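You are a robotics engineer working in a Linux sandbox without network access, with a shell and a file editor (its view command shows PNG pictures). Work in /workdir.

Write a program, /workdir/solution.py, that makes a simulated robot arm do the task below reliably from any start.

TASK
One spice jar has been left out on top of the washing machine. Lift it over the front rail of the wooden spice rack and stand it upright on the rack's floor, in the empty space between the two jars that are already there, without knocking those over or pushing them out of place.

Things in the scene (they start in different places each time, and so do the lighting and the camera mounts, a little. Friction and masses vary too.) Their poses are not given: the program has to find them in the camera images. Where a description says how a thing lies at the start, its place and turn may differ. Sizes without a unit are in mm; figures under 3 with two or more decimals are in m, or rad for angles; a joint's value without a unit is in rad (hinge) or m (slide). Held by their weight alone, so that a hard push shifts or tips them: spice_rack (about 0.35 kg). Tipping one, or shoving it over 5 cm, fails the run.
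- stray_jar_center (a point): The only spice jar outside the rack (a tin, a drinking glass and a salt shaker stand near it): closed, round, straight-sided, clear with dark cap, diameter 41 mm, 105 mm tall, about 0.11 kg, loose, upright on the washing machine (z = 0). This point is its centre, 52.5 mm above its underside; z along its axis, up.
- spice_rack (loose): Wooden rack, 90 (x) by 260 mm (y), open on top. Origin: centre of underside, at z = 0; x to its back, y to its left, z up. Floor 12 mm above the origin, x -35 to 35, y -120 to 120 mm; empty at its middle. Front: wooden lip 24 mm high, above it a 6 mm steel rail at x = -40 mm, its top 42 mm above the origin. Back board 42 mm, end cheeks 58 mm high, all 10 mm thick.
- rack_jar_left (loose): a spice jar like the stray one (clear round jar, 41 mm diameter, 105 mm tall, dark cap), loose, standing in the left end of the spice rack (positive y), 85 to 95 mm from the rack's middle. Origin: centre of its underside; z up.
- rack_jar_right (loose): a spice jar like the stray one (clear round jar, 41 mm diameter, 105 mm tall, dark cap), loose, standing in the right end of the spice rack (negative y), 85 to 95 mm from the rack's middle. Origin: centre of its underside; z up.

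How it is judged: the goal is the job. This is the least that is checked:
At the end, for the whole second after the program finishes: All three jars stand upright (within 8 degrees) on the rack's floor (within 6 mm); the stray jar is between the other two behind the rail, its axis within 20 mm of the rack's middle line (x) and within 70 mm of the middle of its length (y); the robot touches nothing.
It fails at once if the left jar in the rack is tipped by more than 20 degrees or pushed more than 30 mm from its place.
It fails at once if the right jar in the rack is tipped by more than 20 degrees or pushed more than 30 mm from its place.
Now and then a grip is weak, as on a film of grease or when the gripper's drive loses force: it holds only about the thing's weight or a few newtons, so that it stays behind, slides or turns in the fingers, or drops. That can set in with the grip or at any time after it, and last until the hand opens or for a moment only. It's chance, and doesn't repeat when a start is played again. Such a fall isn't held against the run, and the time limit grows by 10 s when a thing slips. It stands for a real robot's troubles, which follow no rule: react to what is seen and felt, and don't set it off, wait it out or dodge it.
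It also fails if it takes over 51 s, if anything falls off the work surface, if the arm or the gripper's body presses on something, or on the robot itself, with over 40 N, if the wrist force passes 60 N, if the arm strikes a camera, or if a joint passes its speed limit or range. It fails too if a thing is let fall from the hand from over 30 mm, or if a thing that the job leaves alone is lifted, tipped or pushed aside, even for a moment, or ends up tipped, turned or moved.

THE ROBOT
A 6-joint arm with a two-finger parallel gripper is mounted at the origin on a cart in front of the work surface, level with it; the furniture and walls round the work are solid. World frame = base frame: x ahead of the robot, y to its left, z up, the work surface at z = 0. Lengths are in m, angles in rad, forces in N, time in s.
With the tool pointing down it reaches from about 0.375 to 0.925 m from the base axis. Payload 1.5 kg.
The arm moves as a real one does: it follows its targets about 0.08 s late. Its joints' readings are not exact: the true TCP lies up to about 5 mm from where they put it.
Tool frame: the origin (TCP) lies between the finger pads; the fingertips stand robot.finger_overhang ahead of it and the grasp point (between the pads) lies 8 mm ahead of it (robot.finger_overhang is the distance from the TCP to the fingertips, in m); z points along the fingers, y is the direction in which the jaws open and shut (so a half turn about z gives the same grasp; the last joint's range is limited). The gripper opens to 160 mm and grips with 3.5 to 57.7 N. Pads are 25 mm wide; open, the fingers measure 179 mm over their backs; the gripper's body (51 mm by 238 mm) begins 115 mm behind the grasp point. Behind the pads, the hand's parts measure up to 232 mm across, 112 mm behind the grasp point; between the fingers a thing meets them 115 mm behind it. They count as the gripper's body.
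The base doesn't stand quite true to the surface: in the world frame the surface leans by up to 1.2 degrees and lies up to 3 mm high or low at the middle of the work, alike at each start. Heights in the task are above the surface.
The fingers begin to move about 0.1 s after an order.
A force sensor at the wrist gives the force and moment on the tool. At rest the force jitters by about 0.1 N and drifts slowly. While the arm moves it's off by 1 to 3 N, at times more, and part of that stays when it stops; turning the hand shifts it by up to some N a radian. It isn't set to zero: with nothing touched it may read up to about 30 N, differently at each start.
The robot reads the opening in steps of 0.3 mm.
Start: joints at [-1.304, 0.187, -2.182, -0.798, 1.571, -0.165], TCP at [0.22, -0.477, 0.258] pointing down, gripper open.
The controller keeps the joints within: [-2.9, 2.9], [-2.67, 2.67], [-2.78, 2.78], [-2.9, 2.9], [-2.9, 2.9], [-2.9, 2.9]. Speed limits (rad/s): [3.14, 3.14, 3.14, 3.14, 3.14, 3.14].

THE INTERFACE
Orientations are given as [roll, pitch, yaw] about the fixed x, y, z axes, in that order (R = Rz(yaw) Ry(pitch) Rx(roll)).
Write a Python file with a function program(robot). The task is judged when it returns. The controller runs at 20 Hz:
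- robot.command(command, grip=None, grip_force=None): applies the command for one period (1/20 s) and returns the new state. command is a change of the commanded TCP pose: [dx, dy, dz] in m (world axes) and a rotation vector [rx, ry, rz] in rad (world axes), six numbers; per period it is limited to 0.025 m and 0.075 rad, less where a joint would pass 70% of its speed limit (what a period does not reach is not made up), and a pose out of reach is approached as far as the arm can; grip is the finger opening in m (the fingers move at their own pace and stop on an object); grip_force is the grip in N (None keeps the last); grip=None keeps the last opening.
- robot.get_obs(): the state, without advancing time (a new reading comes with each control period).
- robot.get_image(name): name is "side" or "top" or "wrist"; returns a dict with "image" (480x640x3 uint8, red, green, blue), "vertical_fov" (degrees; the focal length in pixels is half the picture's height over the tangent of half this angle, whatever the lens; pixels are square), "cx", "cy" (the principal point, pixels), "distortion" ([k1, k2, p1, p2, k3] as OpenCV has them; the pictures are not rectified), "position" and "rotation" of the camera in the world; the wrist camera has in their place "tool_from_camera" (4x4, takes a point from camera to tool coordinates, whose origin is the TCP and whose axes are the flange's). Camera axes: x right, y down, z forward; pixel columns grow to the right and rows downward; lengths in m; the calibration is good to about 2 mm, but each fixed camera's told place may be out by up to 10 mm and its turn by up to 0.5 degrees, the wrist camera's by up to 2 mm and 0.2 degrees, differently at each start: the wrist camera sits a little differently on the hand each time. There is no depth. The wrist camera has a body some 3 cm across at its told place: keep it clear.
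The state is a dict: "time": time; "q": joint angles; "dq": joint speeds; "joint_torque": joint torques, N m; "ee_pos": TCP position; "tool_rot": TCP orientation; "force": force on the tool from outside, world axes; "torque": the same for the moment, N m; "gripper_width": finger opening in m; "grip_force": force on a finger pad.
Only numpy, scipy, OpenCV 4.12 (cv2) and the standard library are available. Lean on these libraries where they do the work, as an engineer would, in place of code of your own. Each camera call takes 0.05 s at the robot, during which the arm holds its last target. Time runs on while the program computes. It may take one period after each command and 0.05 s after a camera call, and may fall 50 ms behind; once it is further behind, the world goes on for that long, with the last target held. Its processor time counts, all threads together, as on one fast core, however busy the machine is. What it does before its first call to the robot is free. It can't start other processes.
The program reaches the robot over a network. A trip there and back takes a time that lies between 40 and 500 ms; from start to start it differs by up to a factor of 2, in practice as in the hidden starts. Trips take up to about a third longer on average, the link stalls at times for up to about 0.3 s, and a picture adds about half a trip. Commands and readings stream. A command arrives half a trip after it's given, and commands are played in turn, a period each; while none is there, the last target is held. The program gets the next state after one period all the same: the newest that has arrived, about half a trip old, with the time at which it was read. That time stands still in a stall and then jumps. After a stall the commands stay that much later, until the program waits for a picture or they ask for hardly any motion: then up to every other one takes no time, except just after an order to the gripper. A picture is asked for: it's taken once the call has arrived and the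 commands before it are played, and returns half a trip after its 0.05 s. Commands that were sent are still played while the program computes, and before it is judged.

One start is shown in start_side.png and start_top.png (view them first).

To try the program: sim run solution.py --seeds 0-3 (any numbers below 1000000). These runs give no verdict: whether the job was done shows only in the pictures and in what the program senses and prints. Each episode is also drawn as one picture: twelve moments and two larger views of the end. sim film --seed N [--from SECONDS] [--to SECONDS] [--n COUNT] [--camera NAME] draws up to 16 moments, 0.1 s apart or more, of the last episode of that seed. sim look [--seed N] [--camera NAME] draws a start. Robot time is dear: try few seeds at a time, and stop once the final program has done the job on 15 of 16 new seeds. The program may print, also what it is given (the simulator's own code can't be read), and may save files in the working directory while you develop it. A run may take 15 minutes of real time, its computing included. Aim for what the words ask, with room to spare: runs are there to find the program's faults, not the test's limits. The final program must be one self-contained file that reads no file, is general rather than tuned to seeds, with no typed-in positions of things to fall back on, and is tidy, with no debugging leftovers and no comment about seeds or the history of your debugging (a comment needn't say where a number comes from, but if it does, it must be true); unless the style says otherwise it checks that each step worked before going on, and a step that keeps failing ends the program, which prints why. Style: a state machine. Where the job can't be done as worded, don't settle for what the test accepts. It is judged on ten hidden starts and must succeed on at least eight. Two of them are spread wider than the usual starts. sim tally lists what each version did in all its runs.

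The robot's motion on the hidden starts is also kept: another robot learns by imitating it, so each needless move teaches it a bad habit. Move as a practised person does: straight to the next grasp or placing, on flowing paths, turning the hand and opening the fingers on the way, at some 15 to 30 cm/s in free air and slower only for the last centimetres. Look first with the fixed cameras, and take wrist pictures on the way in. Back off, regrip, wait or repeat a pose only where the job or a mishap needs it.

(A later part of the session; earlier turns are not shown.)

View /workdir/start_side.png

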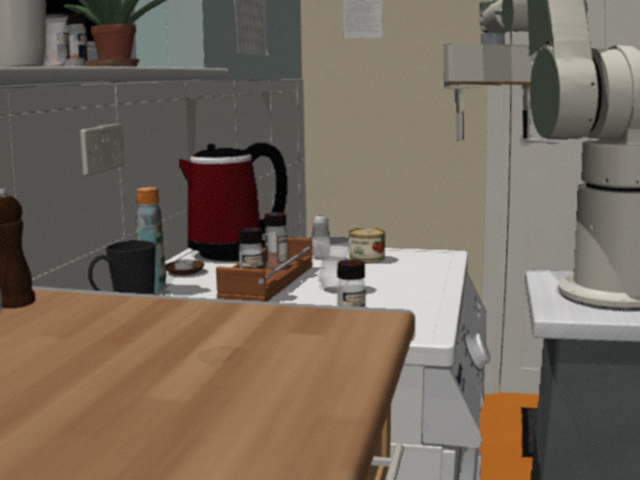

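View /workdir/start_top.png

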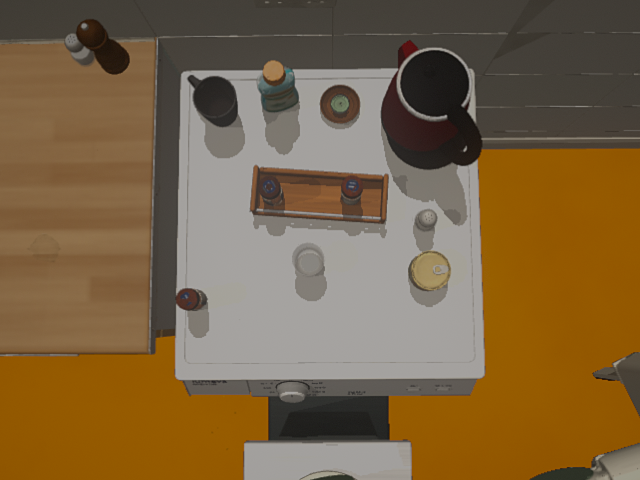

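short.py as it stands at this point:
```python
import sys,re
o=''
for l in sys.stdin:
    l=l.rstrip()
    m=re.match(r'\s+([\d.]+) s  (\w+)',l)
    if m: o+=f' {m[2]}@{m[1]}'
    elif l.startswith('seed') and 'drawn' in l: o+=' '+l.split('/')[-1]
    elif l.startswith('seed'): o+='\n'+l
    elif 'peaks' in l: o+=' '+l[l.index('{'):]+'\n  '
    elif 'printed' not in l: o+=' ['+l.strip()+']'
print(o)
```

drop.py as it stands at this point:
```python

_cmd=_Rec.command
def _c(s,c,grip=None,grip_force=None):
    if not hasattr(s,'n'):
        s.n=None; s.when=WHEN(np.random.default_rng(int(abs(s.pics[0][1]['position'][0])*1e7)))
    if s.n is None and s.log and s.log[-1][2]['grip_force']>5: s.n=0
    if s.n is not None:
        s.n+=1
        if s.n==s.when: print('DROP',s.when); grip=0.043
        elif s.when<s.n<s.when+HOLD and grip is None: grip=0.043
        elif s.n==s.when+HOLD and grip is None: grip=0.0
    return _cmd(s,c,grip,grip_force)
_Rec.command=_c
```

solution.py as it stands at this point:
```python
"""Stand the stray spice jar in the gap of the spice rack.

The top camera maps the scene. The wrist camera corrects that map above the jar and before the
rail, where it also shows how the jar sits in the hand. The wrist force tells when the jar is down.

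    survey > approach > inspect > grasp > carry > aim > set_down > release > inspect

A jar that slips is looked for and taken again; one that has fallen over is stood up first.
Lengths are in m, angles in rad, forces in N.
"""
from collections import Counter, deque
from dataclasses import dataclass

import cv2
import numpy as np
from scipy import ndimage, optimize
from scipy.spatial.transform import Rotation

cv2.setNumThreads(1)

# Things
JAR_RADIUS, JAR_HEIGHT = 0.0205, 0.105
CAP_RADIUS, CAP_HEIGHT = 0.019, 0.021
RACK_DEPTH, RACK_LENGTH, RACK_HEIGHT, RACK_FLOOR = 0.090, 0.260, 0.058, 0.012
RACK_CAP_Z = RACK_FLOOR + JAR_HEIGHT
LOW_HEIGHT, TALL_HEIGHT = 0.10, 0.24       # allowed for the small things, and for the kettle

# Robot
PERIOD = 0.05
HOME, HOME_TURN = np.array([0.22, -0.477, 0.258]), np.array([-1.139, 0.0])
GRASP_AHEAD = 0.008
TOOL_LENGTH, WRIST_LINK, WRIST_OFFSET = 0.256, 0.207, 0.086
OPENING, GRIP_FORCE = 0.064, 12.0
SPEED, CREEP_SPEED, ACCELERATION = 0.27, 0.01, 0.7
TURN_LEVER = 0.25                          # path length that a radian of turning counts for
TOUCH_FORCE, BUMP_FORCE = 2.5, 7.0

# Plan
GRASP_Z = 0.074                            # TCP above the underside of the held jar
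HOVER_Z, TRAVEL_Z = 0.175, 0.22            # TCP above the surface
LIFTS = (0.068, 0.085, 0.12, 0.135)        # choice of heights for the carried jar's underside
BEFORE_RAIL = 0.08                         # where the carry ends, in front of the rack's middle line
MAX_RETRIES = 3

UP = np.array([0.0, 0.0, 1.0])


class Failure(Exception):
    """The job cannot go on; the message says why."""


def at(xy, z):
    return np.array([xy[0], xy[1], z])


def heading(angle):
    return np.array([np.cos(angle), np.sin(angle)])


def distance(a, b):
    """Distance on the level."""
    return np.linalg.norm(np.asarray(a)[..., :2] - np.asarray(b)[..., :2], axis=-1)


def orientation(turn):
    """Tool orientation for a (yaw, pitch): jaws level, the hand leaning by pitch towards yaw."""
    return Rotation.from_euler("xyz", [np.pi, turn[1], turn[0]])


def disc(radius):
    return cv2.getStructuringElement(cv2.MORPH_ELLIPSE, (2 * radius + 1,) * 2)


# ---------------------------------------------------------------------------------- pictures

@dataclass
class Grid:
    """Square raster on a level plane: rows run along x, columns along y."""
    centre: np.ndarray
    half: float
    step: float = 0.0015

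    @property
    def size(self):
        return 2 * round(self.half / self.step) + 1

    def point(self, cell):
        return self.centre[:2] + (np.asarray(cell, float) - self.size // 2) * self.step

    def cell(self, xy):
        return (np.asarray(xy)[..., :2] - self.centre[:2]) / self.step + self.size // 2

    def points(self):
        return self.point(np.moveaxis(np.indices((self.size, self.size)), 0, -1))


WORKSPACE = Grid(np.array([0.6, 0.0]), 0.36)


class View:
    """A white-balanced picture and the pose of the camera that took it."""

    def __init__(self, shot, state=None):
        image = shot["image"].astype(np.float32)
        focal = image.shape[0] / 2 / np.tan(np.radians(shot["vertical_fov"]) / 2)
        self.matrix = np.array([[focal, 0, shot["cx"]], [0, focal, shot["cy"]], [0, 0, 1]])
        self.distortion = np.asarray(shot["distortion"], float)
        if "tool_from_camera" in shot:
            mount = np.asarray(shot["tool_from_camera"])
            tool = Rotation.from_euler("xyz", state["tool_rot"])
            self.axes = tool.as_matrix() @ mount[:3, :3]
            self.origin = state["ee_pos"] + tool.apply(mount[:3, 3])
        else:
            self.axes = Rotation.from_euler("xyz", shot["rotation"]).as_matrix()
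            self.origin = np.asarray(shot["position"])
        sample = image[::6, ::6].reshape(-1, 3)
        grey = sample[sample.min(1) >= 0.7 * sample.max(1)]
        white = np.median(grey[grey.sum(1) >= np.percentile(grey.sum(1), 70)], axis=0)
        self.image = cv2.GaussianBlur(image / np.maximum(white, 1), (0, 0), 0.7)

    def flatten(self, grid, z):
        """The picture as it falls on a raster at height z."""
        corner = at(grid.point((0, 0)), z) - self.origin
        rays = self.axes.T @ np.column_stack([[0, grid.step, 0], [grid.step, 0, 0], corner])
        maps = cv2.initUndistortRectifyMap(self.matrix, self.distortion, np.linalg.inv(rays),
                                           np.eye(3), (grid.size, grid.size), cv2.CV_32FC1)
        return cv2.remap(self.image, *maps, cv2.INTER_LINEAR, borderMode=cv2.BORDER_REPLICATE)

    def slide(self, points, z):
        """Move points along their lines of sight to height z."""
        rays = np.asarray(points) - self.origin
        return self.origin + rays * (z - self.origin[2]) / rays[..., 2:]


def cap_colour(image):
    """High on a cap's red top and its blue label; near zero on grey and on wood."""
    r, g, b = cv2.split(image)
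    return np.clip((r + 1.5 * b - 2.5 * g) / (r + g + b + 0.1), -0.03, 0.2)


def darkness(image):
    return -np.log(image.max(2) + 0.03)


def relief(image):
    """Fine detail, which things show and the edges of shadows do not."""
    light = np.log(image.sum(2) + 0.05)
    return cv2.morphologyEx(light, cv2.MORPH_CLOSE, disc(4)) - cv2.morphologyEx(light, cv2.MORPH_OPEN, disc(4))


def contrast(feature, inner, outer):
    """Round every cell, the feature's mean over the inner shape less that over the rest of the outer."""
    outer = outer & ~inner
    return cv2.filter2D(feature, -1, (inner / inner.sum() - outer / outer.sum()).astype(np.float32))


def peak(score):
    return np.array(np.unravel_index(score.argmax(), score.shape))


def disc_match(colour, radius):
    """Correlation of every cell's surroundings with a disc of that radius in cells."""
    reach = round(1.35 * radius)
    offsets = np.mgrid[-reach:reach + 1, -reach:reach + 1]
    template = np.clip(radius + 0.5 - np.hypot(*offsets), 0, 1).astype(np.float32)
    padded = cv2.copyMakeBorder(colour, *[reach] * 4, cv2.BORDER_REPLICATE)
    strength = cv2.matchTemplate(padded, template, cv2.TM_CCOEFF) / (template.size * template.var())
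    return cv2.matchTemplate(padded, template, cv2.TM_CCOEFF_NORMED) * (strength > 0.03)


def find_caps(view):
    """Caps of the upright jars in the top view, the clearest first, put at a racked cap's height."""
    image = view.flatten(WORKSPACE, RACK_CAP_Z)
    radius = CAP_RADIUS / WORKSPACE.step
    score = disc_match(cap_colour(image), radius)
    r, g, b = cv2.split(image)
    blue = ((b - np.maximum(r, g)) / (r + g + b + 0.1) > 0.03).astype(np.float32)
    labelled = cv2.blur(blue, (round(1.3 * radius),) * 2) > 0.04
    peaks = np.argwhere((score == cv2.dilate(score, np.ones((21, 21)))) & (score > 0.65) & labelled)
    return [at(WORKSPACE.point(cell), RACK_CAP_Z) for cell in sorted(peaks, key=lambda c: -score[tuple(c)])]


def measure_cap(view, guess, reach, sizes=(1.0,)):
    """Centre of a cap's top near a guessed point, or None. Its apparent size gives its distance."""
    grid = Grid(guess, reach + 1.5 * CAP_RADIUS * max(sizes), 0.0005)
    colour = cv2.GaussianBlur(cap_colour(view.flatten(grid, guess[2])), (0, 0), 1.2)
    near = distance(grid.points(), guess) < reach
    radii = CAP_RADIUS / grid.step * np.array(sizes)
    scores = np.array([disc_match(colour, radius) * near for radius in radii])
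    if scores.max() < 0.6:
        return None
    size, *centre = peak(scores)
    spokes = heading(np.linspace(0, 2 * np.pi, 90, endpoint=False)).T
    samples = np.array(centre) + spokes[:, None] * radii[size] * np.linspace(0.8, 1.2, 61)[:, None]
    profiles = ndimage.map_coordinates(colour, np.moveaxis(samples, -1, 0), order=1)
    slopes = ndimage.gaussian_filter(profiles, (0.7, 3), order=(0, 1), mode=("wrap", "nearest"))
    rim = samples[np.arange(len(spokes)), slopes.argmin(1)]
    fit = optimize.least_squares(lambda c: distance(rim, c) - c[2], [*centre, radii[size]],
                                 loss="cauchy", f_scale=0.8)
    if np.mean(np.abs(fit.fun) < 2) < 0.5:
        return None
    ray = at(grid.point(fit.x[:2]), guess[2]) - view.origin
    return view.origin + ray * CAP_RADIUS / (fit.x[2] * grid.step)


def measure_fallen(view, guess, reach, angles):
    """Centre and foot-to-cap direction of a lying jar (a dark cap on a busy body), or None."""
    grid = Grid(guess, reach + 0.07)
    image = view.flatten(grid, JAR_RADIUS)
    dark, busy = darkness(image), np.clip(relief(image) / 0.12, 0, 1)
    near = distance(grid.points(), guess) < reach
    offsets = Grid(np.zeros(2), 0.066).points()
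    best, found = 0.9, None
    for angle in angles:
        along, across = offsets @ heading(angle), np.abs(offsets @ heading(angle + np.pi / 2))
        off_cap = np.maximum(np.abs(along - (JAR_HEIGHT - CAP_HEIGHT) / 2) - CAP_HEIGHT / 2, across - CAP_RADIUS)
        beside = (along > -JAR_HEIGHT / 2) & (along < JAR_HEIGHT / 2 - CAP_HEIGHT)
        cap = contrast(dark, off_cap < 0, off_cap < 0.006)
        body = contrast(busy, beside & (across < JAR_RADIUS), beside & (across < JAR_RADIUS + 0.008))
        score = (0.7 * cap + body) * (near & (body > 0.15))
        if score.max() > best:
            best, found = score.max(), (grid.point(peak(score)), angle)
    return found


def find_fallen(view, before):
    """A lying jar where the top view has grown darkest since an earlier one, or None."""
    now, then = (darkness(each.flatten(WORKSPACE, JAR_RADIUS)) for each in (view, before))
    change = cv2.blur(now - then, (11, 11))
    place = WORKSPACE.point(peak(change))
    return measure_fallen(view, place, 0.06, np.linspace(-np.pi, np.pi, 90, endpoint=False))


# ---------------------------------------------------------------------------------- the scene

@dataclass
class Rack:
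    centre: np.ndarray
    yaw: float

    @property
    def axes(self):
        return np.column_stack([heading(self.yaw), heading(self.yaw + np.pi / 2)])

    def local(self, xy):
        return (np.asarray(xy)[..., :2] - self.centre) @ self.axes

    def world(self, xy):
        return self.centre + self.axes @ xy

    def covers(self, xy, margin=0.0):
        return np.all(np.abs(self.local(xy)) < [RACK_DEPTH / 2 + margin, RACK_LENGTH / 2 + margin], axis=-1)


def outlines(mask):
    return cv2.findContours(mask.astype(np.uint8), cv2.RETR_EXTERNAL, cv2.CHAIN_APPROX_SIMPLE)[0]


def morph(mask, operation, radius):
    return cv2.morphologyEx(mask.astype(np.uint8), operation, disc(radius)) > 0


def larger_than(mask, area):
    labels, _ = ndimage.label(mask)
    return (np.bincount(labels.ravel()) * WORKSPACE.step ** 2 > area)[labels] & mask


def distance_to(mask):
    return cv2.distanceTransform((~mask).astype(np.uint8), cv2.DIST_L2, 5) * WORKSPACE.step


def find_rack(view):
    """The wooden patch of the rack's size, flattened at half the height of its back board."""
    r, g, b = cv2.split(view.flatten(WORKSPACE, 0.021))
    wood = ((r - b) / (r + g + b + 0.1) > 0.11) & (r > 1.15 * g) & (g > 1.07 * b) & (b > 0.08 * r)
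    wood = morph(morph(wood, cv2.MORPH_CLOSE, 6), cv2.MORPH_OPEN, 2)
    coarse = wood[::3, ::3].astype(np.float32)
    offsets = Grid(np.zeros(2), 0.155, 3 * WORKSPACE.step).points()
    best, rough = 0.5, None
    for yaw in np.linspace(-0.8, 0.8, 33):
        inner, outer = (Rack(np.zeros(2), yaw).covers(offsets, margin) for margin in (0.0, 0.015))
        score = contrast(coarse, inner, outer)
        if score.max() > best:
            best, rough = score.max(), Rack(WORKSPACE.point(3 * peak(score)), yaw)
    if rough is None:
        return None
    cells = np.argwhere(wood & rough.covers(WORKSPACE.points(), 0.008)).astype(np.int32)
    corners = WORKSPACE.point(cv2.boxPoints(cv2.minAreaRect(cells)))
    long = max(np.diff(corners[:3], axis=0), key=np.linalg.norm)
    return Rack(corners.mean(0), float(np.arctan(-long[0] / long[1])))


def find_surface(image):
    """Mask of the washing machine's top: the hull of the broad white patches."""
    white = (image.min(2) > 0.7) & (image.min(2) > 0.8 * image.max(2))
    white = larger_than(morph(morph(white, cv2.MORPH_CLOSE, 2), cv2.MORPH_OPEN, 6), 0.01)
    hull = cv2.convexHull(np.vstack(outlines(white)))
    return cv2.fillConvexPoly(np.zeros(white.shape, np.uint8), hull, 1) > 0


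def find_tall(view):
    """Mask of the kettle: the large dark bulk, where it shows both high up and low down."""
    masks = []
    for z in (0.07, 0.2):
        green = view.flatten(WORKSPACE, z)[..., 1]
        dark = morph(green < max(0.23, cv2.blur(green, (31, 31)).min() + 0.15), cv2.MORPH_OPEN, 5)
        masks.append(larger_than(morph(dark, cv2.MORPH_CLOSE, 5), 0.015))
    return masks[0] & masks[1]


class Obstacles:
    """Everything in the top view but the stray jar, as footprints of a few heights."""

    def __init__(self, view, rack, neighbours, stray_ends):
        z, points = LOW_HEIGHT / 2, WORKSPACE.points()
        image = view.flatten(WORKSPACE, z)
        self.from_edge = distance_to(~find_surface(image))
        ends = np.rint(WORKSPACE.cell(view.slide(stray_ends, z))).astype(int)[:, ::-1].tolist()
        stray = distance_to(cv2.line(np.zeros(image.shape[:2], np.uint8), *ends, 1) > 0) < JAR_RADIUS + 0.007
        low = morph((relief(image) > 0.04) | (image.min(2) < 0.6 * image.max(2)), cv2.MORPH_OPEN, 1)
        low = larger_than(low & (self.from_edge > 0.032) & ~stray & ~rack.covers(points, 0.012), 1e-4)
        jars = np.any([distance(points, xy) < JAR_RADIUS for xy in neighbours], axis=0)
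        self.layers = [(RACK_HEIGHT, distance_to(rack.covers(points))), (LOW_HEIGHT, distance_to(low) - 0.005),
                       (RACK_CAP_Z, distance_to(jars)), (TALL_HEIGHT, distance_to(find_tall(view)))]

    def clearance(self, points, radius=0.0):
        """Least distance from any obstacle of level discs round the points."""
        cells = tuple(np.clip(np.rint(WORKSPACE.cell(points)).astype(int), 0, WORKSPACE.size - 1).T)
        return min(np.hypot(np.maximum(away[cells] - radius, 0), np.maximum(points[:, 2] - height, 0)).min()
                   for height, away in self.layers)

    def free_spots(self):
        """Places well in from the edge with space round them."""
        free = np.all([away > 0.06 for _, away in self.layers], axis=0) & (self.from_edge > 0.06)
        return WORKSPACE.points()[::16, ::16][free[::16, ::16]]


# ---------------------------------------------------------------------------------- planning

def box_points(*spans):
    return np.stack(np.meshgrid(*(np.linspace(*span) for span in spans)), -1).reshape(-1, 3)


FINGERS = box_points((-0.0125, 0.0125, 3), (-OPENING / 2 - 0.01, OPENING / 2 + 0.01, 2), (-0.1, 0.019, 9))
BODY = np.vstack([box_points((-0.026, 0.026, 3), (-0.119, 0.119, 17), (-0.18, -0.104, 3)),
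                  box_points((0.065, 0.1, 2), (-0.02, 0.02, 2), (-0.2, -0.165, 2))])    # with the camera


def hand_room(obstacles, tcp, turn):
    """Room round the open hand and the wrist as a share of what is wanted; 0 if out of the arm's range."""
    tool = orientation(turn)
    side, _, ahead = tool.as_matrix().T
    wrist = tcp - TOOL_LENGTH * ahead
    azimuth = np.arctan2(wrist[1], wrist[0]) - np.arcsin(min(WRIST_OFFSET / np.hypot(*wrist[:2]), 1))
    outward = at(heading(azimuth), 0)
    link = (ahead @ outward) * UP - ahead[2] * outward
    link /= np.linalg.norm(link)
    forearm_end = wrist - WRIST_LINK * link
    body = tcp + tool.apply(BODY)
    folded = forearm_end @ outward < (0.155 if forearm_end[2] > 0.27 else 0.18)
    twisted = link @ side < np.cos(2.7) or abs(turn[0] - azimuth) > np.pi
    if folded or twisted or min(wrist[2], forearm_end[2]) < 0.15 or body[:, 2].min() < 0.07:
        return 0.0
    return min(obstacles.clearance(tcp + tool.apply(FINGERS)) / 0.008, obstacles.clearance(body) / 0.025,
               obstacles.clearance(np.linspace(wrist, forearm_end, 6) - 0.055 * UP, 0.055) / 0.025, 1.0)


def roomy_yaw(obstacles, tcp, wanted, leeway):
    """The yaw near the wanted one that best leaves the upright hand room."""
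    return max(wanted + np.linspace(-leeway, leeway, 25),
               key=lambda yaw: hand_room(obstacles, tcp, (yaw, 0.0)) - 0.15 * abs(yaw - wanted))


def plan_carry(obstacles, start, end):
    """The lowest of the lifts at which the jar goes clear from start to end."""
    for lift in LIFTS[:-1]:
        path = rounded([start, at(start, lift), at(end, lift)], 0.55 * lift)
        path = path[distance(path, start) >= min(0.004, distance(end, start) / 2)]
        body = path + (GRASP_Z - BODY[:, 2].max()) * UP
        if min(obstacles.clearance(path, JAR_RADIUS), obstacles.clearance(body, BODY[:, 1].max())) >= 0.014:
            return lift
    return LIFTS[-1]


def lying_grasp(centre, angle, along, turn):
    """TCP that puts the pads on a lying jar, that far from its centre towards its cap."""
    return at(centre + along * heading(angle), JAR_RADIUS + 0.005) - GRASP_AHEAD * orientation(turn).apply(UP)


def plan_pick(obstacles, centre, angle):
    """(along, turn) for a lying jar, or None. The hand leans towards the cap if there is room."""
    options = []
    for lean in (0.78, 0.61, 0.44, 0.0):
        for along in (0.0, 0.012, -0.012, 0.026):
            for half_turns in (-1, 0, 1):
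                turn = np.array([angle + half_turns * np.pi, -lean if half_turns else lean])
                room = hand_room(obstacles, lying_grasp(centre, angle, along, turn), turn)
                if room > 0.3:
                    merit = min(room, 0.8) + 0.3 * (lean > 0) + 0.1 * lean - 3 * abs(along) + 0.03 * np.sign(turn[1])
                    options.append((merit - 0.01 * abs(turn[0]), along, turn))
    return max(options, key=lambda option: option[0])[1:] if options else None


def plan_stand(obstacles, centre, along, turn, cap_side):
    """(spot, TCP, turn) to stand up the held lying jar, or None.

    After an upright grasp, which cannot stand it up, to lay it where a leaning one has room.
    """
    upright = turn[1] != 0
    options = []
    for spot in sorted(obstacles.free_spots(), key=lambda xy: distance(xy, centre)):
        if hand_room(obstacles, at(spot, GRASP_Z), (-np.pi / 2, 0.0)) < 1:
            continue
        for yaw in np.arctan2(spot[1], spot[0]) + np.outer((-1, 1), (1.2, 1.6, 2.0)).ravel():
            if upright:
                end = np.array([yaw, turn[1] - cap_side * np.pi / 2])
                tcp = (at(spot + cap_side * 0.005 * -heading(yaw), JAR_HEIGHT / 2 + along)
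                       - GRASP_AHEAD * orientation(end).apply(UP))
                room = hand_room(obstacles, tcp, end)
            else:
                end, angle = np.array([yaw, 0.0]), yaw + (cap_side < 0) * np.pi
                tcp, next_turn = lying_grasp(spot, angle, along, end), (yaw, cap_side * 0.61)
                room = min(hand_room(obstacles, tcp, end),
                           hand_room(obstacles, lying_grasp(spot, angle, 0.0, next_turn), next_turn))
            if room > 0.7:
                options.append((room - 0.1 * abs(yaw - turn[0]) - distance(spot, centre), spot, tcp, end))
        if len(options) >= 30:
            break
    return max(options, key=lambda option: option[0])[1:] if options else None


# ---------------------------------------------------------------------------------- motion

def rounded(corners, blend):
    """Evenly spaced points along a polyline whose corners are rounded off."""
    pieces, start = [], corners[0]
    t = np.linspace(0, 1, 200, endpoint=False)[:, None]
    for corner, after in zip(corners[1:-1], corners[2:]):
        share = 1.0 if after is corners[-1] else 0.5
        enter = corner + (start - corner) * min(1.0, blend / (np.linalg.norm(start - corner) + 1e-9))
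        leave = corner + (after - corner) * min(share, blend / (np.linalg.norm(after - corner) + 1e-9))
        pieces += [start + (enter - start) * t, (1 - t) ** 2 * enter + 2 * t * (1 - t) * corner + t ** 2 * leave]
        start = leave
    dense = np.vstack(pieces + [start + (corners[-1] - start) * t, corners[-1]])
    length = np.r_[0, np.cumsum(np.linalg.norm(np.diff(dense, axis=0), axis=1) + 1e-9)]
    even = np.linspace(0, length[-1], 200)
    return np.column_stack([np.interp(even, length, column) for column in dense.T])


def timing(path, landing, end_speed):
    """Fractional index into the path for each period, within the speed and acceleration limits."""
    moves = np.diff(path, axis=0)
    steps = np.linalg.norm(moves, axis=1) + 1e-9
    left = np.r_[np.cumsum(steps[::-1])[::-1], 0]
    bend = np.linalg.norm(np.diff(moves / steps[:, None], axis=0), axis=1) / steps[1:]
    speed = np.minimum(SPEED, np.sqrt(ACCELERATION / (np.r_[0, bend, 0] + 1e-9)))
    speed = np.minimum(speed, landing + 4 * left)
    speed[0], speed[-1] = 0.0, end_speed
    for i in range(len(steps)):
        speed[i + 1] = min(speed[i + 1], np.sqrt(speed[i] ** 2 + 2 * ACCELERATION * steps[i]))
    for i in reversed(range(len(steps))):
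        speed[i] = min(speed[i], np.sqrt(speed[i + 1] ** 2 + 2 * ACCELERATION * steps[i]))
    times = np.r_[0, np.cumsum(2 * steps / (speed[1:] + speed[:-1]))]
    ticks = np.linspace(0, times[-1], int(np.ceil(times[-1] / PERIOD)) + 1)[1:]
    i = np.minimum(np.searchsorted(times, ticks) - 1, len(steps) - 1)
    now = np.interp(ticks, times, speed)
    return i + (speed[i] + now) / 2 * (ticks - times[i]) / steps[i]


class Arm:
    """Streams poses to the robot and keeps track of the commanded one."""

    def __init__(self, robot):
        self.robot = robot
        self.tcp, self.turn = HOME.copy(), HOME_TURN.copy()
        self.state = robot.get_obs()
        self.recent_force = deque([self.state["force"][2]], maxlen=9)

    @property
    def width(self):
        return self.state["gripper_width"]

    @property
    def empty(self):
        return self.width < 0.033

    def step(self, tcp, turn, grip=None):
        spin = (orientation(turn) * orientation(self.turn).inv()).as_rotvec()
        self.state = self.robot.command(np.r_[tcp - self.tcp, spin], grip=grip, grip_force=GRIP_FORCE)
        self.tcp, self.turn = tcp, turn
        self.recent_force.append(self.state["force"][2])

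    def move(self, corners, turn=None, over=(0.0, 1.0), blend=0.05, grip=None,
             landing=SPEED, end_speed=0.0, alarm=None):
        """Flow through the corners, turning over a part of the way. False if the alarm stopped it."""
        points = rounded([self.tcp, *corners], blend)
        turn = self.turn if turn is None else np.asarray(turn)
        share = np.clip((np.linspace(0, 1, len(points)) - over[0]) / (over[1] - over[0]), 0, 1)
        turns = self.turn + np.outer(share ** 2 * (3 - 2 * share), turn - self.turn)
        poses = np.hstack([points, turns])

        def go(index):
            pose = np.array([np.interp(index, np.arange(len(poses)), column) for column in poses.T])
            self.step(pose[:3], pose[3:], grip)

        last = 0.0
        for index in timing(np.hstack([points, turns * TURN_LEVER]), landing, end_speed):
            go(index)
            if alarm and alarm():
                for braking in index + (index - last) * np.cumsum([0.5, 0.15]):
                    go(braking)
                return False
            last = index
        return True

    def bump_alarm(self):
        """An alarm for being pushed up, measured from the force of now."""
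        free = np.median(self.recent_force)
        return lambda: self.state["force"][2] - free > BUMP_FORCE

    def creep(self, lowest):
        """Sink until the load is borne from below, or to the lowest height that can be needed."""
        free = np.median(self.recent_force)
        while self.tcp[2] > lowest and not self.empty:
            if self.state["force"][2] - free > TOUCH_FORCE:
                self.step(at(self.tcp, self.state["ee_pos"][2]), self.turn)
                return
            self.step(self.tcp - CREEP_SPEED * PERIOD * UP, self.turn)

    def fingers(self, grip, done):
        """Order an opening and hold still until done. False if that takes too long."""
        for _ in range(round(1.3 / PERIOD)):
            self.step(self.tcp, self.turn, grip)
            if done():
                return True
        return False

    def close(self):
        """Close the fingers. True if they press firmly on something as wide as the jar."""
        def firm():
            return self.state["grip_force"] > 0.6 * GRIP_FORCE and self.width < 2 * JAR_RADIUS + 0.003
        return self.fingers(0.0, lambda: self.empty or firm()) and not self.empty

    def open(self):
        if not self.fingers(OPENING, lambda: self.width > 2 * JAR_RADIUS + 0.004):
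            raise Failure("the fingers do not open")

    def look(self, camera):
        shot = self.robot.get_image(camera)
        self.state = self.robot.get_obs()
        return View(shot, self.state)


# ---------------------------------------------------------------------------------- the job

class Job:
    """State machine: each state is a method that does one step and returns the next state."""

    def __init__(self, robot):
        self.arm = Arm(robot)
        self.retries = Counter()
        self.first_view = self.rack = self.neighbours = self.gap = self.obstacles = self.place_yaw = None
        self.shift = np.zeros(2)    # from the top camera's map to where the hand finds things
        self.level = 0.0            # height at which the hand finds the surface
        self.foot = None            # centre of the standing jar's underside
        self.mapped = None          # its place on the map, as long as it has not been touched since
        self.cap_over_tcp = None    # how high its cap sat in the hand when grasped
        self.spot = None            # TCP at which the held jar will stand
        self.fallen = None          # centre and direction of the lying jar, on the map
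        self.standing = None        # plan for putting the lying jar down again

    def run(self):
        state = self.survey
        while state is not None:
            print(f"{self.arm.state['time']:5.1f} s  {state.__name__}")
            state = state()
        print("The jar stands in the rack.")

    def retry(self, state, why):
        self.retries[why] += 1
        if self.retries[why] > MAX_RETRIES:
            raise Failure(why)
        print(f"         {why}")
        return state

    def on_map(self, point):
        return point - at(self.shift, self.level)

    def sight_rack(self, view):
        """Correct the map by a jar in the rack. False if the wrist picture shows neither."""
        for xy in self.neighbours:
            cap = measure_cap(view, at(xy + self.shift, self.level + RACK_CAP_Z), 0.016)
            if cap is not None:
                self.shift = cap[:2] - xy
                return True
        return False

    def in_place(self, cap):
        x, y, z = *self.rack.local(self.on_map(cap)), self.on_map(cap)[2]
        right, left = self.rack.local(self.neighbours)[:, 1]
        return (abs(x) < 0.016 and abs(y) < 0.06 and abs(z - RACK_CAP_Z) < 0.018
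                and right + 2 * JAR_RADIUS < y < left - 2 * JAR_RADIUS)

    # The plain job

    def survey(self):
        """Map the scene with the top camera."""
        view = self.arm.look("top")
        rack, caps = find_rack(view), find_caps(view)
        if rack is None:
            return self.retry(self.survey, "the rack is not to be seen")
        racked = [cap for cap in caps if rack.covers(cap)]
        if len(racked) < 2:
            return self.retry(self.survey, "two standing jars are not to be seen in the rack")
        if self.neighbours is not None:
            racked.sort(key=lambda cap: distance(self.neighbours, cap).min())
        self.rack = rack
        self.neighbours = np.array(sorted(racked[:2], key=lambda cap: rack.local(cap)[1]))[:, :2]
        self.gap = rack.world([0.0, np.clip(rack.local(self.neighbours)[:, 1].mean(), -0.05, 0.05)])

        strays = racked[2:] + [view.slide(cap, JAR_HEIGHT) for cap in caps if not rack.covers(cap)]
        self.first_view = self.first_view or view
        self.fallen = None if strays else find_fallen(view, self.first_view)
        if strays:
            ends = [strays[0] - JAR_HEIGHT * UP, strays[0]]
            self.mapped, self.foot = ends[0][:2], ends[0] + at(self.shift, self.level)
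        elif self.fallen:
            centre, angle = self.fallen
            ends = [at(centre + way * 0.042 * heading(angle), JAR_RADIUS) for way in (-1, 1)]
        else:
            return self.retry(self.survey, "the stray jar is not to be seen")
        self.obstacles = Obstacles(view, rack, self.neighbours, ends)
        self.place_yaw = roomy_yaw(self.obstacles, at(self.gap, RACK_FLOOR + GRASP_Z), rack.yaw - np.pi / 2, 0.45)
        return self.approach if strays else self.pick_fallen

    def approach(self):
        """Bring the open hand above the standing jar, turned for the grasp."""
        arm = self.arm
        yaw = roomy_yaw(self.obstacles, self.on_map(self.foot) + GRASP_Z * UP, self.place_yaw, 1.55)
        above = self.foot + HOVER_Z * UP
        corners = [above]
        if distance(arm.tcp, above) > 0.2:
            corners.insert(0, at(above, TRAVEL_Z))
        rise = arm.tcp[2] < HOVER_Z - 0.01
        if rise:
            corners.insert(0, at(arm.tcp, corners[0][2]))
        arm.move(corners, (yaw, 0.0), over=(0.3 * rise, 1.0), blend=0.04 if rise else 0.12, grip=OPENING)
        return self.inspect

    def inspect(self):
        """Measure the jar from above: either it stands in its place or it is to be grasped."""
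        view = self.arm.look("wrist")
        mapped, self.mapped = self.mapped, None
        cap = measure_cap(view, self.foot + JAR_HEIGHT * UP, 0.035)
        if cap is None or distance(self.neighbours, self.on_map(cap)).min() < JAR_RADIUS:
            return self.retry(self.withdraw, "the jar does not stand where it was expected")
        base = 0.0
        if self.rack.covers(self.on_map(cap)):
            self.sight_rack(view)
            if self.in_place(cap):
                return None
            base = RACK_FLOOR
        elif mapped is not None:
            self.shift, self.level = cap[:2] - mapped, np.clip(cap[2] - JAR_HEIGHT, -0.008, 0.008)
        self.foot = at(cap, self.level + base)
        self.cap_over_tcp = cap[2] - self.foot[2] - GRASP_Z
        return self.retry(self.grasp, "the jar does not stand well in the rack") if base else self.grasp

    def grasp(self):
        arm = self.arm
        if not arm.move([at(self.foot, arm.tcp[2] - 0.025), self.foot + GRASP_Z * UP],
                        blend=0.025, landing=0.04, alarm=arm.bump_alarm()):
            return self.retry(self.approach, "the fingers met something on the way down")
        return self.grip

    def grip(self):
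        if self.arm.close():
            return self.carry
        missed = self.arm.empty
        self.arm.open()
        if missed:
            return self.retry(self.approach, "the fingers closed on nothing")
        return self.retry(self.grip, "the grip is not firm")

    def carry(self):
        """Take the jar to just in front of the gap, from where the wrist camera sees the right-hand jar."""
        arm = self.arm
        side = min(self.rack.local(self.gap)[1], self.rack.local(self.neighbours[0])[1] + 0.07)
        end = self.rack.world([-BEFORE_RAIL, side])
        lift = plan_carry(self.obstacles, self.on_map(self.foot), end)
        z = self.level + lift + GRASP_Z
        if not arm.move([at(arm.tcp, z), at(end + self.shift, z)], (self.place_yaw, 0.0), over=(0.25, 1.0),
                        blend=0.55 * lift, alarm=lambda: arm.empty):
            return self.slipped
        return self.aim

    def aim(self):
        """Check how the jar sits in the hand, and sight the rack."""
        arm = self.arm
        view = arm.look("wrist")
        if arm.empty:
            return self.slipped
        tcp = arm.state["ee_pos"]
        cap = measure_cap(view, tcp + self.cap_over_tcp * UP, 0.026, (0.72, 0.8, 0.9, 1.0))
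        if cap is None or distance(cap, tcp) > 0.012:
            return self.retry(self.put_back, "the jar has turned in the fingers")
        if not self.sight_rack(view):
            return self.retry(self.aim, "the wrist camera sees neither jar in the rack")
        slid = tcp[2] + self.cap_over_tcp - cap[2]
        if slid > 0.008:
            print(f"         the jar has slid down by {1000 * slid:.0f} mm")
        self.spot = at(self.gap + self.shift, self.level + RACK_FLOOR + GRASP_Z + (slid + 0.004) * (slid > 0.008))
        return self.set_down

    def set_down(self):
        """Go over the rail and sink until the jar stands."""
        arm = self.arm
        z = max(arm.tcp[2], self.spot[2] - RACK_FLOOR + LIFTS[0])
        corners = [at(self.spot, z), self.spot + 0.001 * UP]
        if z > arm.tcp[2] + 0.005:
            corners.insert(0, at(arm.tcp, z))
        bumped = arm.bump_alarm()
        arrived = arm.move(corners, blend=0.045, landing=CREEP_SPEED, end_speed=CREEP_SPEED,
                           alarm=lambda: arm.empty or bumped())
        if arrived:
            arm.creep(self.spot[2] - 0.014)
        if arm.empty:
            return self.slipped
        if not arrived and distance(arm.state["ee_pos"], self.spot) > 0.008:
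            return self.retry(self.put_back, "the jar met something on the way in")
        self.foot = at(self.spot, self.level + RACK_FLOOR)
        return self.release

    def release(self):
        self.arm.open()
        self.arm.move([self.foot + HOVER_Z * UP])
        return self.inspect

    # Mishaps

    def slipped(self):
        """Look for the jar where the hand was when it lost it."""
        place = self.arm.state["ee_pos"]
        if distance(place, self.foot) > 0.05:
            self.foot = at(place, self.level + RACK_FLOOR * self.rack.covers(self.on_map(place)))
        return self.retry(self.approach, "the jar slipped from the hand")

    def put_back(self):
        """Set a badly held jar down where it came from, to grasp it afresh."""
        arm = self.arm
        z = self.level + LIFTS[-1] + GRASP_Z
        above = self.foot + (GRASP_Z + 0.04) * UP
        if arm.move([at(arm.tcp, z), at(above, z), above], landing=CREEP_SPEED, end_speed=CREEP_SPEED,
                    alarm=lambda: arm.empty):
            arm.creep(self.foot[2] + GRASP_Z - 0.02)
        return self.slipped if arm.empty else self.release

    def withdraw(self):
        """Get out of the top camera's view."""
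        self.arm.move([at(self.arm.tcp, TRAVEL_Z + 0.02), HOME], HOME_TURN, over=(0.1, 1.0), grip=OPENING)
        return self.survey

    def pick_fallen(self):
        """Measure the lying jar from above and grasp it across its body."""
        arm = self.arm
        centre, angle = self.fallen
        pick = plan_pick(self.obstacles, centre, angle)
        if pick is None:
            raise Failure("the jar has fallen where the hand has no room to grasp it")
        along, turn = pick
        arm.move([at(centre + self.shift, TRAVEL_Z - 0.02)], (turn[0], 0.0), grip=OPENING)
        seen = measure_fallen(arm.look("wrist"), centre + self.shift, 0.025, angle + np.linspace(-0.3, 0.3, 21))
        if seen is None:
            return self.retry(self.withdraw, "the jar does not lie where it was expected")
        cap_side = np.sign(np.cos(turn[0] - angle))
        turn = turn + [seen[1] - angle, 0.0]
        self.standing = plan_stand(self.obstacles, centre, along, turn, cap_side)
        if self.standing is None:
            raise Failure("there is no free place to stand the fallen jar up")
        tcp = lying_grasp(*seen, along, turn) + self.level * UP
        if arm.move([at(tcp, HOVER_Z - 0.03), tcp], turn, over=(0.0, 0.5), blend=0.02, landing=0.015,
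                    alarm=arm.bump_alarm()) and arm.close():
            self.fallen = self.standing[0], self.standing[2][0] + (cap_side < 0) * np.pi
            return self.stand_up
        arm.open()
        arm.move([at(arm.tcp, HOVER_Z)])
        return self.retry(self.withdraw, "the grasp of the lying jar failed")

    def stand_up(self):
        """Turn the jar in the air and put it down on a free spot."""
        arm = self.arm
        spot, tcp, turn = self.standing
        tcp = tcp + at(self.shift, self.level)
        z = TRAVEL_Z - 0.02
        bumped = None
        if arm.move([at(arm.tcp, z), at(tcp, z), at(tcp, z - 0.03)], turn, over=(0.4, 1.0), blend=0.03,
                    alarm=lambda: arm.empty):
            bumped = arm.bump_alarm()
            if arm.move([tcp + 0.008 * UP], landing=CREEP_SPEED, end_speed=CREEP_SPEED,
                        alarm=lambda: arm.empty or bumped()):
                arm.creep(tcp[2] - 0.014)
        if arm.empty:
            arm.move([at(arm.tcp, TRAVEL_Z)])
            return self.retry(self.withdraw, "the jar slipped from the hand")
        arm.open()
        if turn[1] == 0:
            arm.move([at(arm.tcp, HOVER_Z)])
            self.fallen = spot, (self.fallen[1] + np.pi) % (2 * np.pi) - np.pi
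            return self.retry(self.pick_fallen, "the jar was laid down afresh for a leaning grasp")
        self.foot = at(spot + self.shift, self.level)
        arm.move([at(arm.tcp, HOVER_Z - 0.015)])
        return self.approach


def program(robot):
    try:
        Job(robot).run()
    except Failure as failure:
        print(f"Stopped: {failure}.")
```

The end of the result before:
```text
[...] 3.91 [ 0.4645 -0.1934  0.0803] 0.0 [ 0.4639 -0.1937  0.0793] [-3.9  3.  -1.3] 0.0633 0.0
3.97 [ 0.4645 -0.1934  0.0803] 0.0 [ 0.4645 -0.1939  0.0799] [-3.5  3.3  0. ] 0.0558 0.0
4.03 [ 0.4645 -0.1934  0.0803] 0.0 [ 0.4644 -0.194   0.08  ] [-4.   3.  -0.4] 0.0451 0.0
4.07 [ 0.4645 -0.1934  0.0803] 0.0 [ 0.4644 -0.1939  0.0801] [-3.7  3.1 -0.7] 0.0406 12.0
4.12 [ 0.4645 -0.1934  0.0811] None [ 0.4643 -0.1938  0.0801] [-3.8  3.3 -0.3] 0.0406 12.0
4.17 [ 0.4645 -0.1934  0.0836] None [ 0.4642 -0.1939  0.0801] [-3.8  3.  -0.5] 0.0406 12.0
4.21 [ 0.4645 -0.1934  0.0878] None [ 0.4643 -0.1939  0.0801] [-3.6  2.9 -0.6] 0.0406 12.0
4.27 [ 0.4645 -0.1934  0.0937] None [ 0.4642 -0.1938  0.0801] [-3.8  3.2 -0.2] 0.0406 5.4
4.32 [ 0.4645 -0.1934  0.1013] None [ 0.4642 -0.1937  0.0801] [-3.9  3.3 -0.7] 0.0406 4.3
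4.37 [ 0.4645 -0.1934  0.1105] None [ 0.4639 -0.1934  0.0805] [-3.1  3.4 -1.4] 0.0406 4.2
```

```bash
cd /workdir; python3 - <<'E'
s=open('solution.py').read()
def rep(a,b):
    global s
    assert s.count(a)==1,(s.count(a),a); s=s.replace(a,b)
rep('''TURN_LEVER = 0.25                          # path length that a radian of turning counts for
''','''TURN_LEVER = 0.22                          # path length that a radian of turning counts for
JOINT_SPEED = 1.3
''')
rep('''def hand_room(''','''def wrist_of(tcp, tool):
    """Wrist centre, and the directions of the arm's plane and of the link that carries the wrist."""
    ahead = tool.apply(UP)
    wrist = tcp - TOOL_LENGTH * ahead
    x, y, _ = wrist.T
    azimuth = np.arctan2(y, x) - np.arcsin(np.minimum(WRIST_OFFSET / np.hypot(x, y), 1))
    outward = np.stack([*heading(azimuth), 0 * azimuth], axis=-1)
    link = np.cross(ahead, np.cross(outward, UP))
    return wrist, outward, link / np.linalg.norm(link, axis=-1, keepdims=True)


def hand_room(''')
a=s.index("    side, _, ahead = tool.as_matrix().T"); b=s.index("    forearm_end = wrist")
s=s[:a]+"    wrist, outward, link = wrist_of(tcp, tool)\n"+s[b:]
rep("twisted = link @ side < np.cos(2.7) or abs(turn[0] - azimuth) > np.pi","twisted = link @ tool.apply([1, 0, 0]) < np.cos(2.7) or abs(turn[0] - np.arctan2(outward[1], outward[0])) > np.pi")
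rep('''    """Tool orientation for a (yaw, pitch): jaws level, the hand leaning by pitch towards yaw."""
    return Rotation.from_euler("xyz", [np.pi, turn[1], turn[0]])''','''    """Tool orientation for a (yaw, pitch): jaws level, the hand leaning by pitch towards yaw."""
    return Rotation.from_euler("ZY", turn) * Rotation.from_euler("x", np.pi)''')
rep('''def timing(path, landing, end_speed):
    """Fractional index into the path for each period, within the speed and acceleration limits."""
    moves = np.diff(path, axis=0)
''','''def timing(points, turns, tools, landing, end_speed):
    """Fractional index into the path for each period, within the speed and acceleration limits."""
    moves = np.diff(np.hstack([points, turns * TURN_LEVER]), axis=0)
''')
rep('''    speed = np.minimum(speed, landing + 4 * left)
''','''    _, outward, link = wrist_of(points, tools)
    swing = np.max([np.linalg.norm(np.gradient(way, axis=0), axis=1) for way in (outward, link)], axis=0)
    speed = np.min([speed, JOINT_SPEED * np.r_[steps, steps[-1]] / (swing + 1e-12), landing + 4 * left], axis=0)
''')
a=s.index("    def step(self, tcp, turn"); b=s.index("        last = 0.0")
s=s[:a]+'''    @property
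    def firm(self):
        return self.state["grip_force"] > 0.85 * GRIP_FORCE

    def step(self, tcp, tool, grip=None):
        spin = (tool * self.tool.inv()).as_rotvec()
        self.state = self.robot.command(np.r_[tcp - self.tcp, spin], grip=grip, grip_force=GRIP_FORCE)
        self.tcp, self.tool = tcp, tool
        self.recent_force.append(self.state["force"][2])

    def move(self, corners, turn=None, over=(0.0, 1.0), blend=0.05, grip=None,
             landing=SPEED, end_speed=0.0, alarm=None):
        """Flow through the corners, turning over a part of the way. False if the alarm stopped it."""
        points = rounded([self.tcp, *corners], blend)
        indices = np.arange(len(points))
        turn = self.turn if turn is None else np.asarray(turn)
        share = np.clip((indices / indices[-1] - over[0]) / (over[1] - over[0]), 0, 1)
        turns = self.turn + np.outer(share ** 2 * (3 - 2 * share), turn - self.turn)
        askew = (self.tool * orientation(self.turn).inv()).as_rotvec()
        tools = Rotation.from_rotvec(np.outer(np.clip(1 - 3 * indices / indices[-1], 0, 1), askew)) * orientation(turns)
        pose_at, tool_at = interpolate.make_interp_spline(indices, np.hstack([points, turns]), k=1), Slerp(indices, tools)

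        def go(index):
            index = min(index, indices[-1])
            tcp, self.turn = np.split(pose_at(index), [3])
            self.step(tcp, tool_at(index), grip)

'''+s[b:]
rep("timing(np.hstack([points, turns * TURN_LEVER]), landing","timing(points, turns, tools, landing")
rep("from scipy import ndimage","from scipy import interpolate, ndimage"); rep("import Rotation","import Rotation, Slerp")
rep("HOME.copy(), HOME_TURN.copy()","HOME, HOME_TURN\n        self.tool = orientation(self.turn)")
s=s.replace('"ee_pos"][2]), self.turn)','"ee_pos"][2]), self.tool)').replace("* UP, self.turn)","* UP, self.tool)").replace("self.step(self.tcp, self.turn, grip)","self.step(self.tcp, self.tool, grip)")
rep('''        def firm():
            return self.state["grip_force"] > 0.6 * GRIP_FORCE and self.width < 2 * JAR_RADIUS + 0.003
        return self.fingers(0.0, lambda: self.empty or firm()) and not self.empty
''','''        self.fingers(0.0, lambda: self.empty or self.firm and self.width < 2 * JAR_RADIUS + 0.003)
        return self.firm and abs(self.width - 2 * JAR_RADIUS) < 0.003
''')
rep('''    def open(self):
        if not self.fingers(OPENING, lambda: self.width > 2 * JAR_RADIUS + 0.004):
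''','''    def open(self, enough=2 * JAR_RADIUS + 0.004):
        if self.width < enough and not self.fingers(OPENING, lambda: self.width >= enough):
''')
rep('''        shot = self.robot.get_image(camera)
        self.state = self.robot.get_obs()
''','''        """Take a picture. If the arm has come to rest off the commanded pose, go on from where it is."""
        shot = self.robot.get_image(camera)
        self.state = self.robot.get_obs()
        tcp, tool = np.array(self.state["ee_pos"]), Rotation.from_euler("xyz", self.state["tool_rot"])
        if np.abs(self.state["dq"]).max() < 0.05 and (np.linalg.norm(tcp - self.tcp) > 0.007
                                                       or (tool * self.tool.inv()).magnitude() > 0.025):
            self.tcp, self.tool = tcp, tool
''')
rep('''        arm = self.arm
        if not arm.move([at(self.foot, arm.tcp[2] - 0.025)''','''        arm = self.arm
        arm.open(enough=OPENING - 0.004)
        if not arm.move([at(self.foot, arm.tcp[2] - 0.025)''')
rep('''        if not arm.move([at(arm.tcp, z), at(end + self.shift, z)], (self.place_yaw, 0.0), over=(0.25, 1.0),
                        blend=0.55 * lift, alarm=lambda: arm.empty):
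            return self.slipped
        return self.aim
''','''        start = arm.tcp
        if arm.move([at(start, z), at(end + self.shift, z)], (self.place_yaw, 0.0), over=(0.25, 1.0), blend=0.55 * lift,
                    alarm=lambda: arm.empty or not arm.firm and arm.tcp[2] - start[2] < 0.032):
            return self.aim
        return self.slipped if arm.empty else self.retry(self.regrip, "the grip weakened as the lift began")
''')
rep('''    def slipped(self):
        """Look for the jar where the hand was when it lost it."""
        place = self.arm.state["ee_pos"]
        if distance(place, self.foot) > 0.05:
            self.foot = at(place, self.level + RACK_FLOOR * self.rack.covers(self.on_map(place)))
        return self.retry(self.approach, "the jar slipped from the hand")
''','''    def regrip(self):
        self.arm.move([self.foot + GRASP_Z * UP], landing=0.02)
        self.arm.open()
        return self.grip

    def slipped(self):
        """A jar lost where it stood or in the rack is sought there; any other with the top camera."""
        place = self.arm.state["ee_pos"]
        if distance(place, self.foot) > 0.02:
            if not self.rack.covers(self.on_map(place), -0.02):
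                return self.retry(self.withdraw, "the jar fell from the hand")
            self.foot = at(place, self.level + RACK_FLOOR)
        return self.retry(self.approach, "the jar slipped from the hand")
''')
rep('''        bumped = None
''','')
rep('''        for along in (0.0, 0.012, -0.012, 0.026):''','''        for along in (0.0, 0.012, -0.012, 0.025, 0.038) + (-0.025, -0.038) * (lean == 0):''')
rep('''    tcp = lying_grasp(*seen, along, turn) + self.level * UP''','''    tcp = lying_grasp(*seen, along, turn) + self.level * UP''')
rep('''at(spot + cap_side * 0.005 * -heading(yaw),''','''at(spot - cap_side * 0.005 * heading(yaw),''')
rep('''        if arm.empty:
            return self.slipped
        tcp = arm.state''','''        if arm.empty:
            return self.slipped
        tcp = arm.state''')
open('solution.py','w').write(s)
d=open('drop.py').read()
d=d.replace("if s.n==s.when: print","if s.n==s.when and s.log[-1][2]['grip_force']<10: s.n=1000\n        if s.n==s.when: print")
open('drop.py','w').write(d)
E
cat > off.py <<'E'
import numpy as np,time
from solution import *
class R:
    def __init__(s): s.c=[]
    def get_obs(s): return dict(force=np.zeros(3))
    def command(s,c,**k): s.c.append(c); return s.get_obs()
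r=R(); a=Arm(r)
for args in [([np.array([.5,.1,.22]),np.array([.5,.1,.175])],(-1.6,0),(0,1),.12),([np.array([.5,.1,.175])],),([np.array([.5,-.2,.2])],(.7,-1.1))]:
    r.c=[];t=time.process_time(); a.move(*args); c=np.array(r.c); print(len(c),time.process_time()-t,a.tcp,a.turn,(np.linalg.norm(c[:,:3],axis=1)*20).round(2),np.linalg.norm(c[:,3:],axis=1).max())
print(wrist_of(np.array([.5,0,.1]),orientation((0,0))),orientation((.3,.5)).as_euler('xyz'))
E
python3 off.py; python3 t6.py | tail -7
```

```text
58 0.005132962000000019 [0.5   0.1   0.175] [-1.6  0. ] [0.02 0.05 0.09 0.12 0.16 0.19 0.23 0.26 0.27 0.27 0.27 0.27 0.27 0.27
 0.27 0.27 0.27 0.26 0.26 0.26 0.26 0.26 0.26 0.26 0.26 0.26 0.26 0.26
 0.26 0.26 0.26 0.26 0.26 0.26 0.26 0.26 0.26 0.26 0.26 0.26 0.26 0.27
 0.27 0.27 0.27 0.27 0.27 0.27 0.27 0.27 0.24 0.2  0.17 0.15 0.12 0.09
 0.05 0.02] 0.013661790529527314
1 0.0018684310000000037 [0.5   0.1   0.175] [-1.6  0. ] [0.] 2.220446049250313e-16
59 0.004490271999999962 [ 0.5 -0.2  0.2] [ 0.7 -1.1] [0.02 0.05 0.08 0.11 0.13 0.15 0.16 0.16 0.15 0.14 0.13 0.12 0.12 0.11
 0.11 0.11 0.1  0.1  0.1  0.1  0.1  0.09 0.09 0.09 0.09 0.09 0.09 0.09
 0.09 0.09 0.09 0.09 0.09 0.09 0.09 0.09 0.1  0.1  0.1  0.1  0.1  0.11
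 0.11 0.12 0.11 0.1  0.1  0.1  0.1  0.1  0.1  0.11 0.12 0.13 0.13 0.11
 0.08 0.05 0.02] 0.05752473729081412
(array([5.00000000e-01, 3.13509581e-17, 3.56000000e-01]), array([ 0.98509695, -0.172     , -0.        ]), array([-9.85096950e-01,  1.72000000e-01, -2.10639249e-17])) [3.14159265 0.5        0.3       ]
20995 (array([ 0.4455, -0.108 ]), np.float64(-2.0943951023931957)) 2 0.3832524070000005
   None None 0.5669281879999986
61722 (array([0.5145, 0.0495]), np.float64(-0.06981317007977328)) 2 0.3944807509999997
   (0.0, array([-3.21140582, -0.44      ])) None 0.6522774509999998
53636 (array([ 0.3165, -0.009 ]), np.float64(-2.9321531433504737)) 2 0.38305225699999923
   (0.0, array([-2.93215314,  0.78      ])) (array([ 0.336, -0.096]), array([ 0.33501287, -0.08535838,  0.05812624]), array([-1.47829966, -0.79079633])) 0.6165687469999988
70723 None 2 0.38382969799999955
```

```bash
cd /workdir; sed -i 's/np.cross(ahead, np.cross(outward, UP))/np.cross(ahead, np.cross(UP, outward))/' solution.py; python3 off.py | tail -1; python3 t6.py | tail -8
(cat solution.py tail.py drop.py; echo "WHEN=lambda r:11; HOLD=5") > dev.py; sim run dev.py --seeds 17,19 | python3 short.py
cat > slide.py <<'E'

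_cmd=_Rec.command
def _c(s,c,grip=None,grip_force=None):
    if not hasattr(s,'n'): s.n=None
    if s.n is None and START(s): s.n=0; print('FORCED')
    if s.n is not None:
        s.n+=1
        if s.n<=HOLD and grip is None: grip=W
        elif s.n==HOLD+1 and grip is None: grip=0.0
    return _cmd(s,c,grip,grip_force)
_Rec.command=_c
E
(cat solution.py tail.py slide.py; echo "START=lambda s:len(s.pics)==2 and len(s.log)>8 and all(o['grip_force']>10 for _,_,o in s.log[-8:]); HOLD=1; W=0.042") > dev2.py; sim run dev2.py --seeds 22-23 | python3 short.py
(cat solution.py tail.py slide.py; echo "START=lambda s:len(s.pics)==3 and s.log[-1][0][2]<-0.002; HOLD=4; W=0.042") > dev3.py; sim run dev3.py --seeds 24-25 | python3 short.py
```

```text
(array([5.00000000e-01, 3.13509581e-17, 3.56000000e-01]), array([ 0.98509695, -0.172     , -0.        ]), array([ 9.85096950e-01, -1.72000000e-01,  2.10639249e-17])) [3.14159265 0.5        0.3       ]
Counter({0.068: 46, 0.12: 39, 0.135: 9, 0.085: 3})
20995 (array([ 0.4455, -0.108 ]), np.float64(-2.0943951023931957)) 2 0.4169800109999997
   (0.0, array([ 1.04719755, -0.        ])) (array([ 0.432, -0.096]), array([ 0.432 , -0.096 ,  0.0335]), array([-1.41866895,  0.        ])) 0.6716348690000018
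61722 (array([0.5145, 0.0495]), np.float64(-0.06981317007977328)) 2 0.4218612220000004
   (0.0, array([-0.06981317,  0.44      ])) (array([0.456, 0.12 ]), array([0.44880864, 0.12990219, 0.05590752]), array([-0.94267629, -1.13079633])) 0.6508281989999993
53636 (array([ 0.3165, -0.009 ]), np.float64(-2.9321531433504737)) 2 0.4216737930000001
   None None 0.6158900070000008
70723 None 2 0.41469590800000233

seed 17: stopped at 51.00 s: out of time (51.0 s, 1.23 s of it while the program computed) {'wrist_N': 20.97, 'joint_speed': 0.7}
   survey@0.0 approach@0.3 inspect@2.8 grasp@3.2 grip@4.1 carry@4.7 [DROP 11] aim@5.8 slipped@6.2 [the jar fell from the hand] withdraw@6.2 survey@9.0 pick_fallen@9.5 stand_up@14.9 [the jar was laid down afresh for a leaning grasp] pick_fallen@21.2 stand_up@27.0 approach@36.2 inspect@37.7 [the jar does not stand where it was expected] withdraw@38.3 survey@41.5 approach@42.0 inspect@45.3 grasp@45.7 grip@46.6 carry@47.1 aim@49.0 set_down@49.6 [LOG 07679]
seed 19: ran (13.72 s, 0.84 s of it while the program computed) {'wrist_N': 4.33, 'joint_speed': 0.38}
   survey@0.0 approach@0.3 inspect@2.7 grasp@3.2 grip@4.2 carry@4.7 [DROP 11] slipped@6.1 [the jar fell from the hand] withdraw@6.1 survey@8.7 pick_fallen@9.2 [Stopped: there is no free place to stand the fallen jar up.] [LOG 55779] film_42_17.png film_42_19.png [2 run]

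seed 22: ran (12.8 s, 0.23 s of it while the program computed) {'wrist_N': 15.88, 'joint_speed': 0.27}
   survey@0.0 approach@0.3 inspect@2.8 grasp@3.3 grip@4.2 carry@4.9 [FORCED] aim@6.4 [the jar has slid down by 13 mm] set_down@7.1 release@9.5 inspect@10.8 [END local [ -3.  -16.7] z 119 gap -17 nb [-88.  54.] level 4.0] [The jar stands in the rack.] [LOG 38192]
seed 23: ran (12.49 s, 0.17 s of it while the program computed) {'wrist_N': 16.97, 'joint_speed': 0.33}
   survey@0.0 approach@0.2 inspect@2.7 grasp@3.1 grip@3.9 carry@4.5 [FORCED] aim@6.2 [the jar has slid down by 13 mm] set_down@6.6 release@9.2 inspect@10.5 [END local [-1.3 -1.3] z 118 gap -2 nb [-76.  73.] level 7.9] [The jar stands in the rack.] [LOG 88068] film_44_22.png film_44_23.png [2 run]

seed 24: ran (15.87 s, 2.06 s of it while the program computed) {'wrist_N': 2.5, 'joint_speed': 0.41}
   survey@0.0 approach@0.3 inspect@2.6 grasp@3.0 grip@3.8 carry@4.4 aim@5.7 set_down@6.1 [FORCED] slipped@7.3 [the jar slipped from the hand] approach@7.3 inspect@8.1 [the jar does not stand where it was expected] withdraw@8.4 survey@11.2 [the stray jar is not to be seen] survey@11.6 [the stray jar is not to be seen] survey@12.4 [the stray jar is not to be seen] survey@13.2 [Stopped: the stray jar is not to be seen.] [LOG 57397]
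seed 25: ran (48.83 s, 1.03 s of it while the program computed) {'wrist_N': 14.68, 'joint_speed': 0.65}
   survey@0.0 approach@0.2 inspect@3.5 grasp@3.9 grip@4.7 carry@5.1 aim@6.5 set_down@6.9 [FORCED] slipped@8.1 [the jar slipped from the hand] approach@8.1 inspect@8.8 [the jar does not stand where it was expected] withdraw@9.3 survey@12.5 pick_fallen@12.8 stand_up@18.6 [the jar was laid down afresh for a leaning grasp] pick_fallen@24.6 stand_up@30.4 approach@39.0 inspect@40.4 grasp@40.9 grip@41.8 carry@42.2 aim@43.4 set_down@43.7 release@45.9 inspect@47.1 [END local [ 1.1 -8.3] z 122 gap -6 nb [-78.  66.] level 5.6] [The jar stands in the rack.] [LOG 60222] film_46_24.png film_46_25.png [2 run]
```

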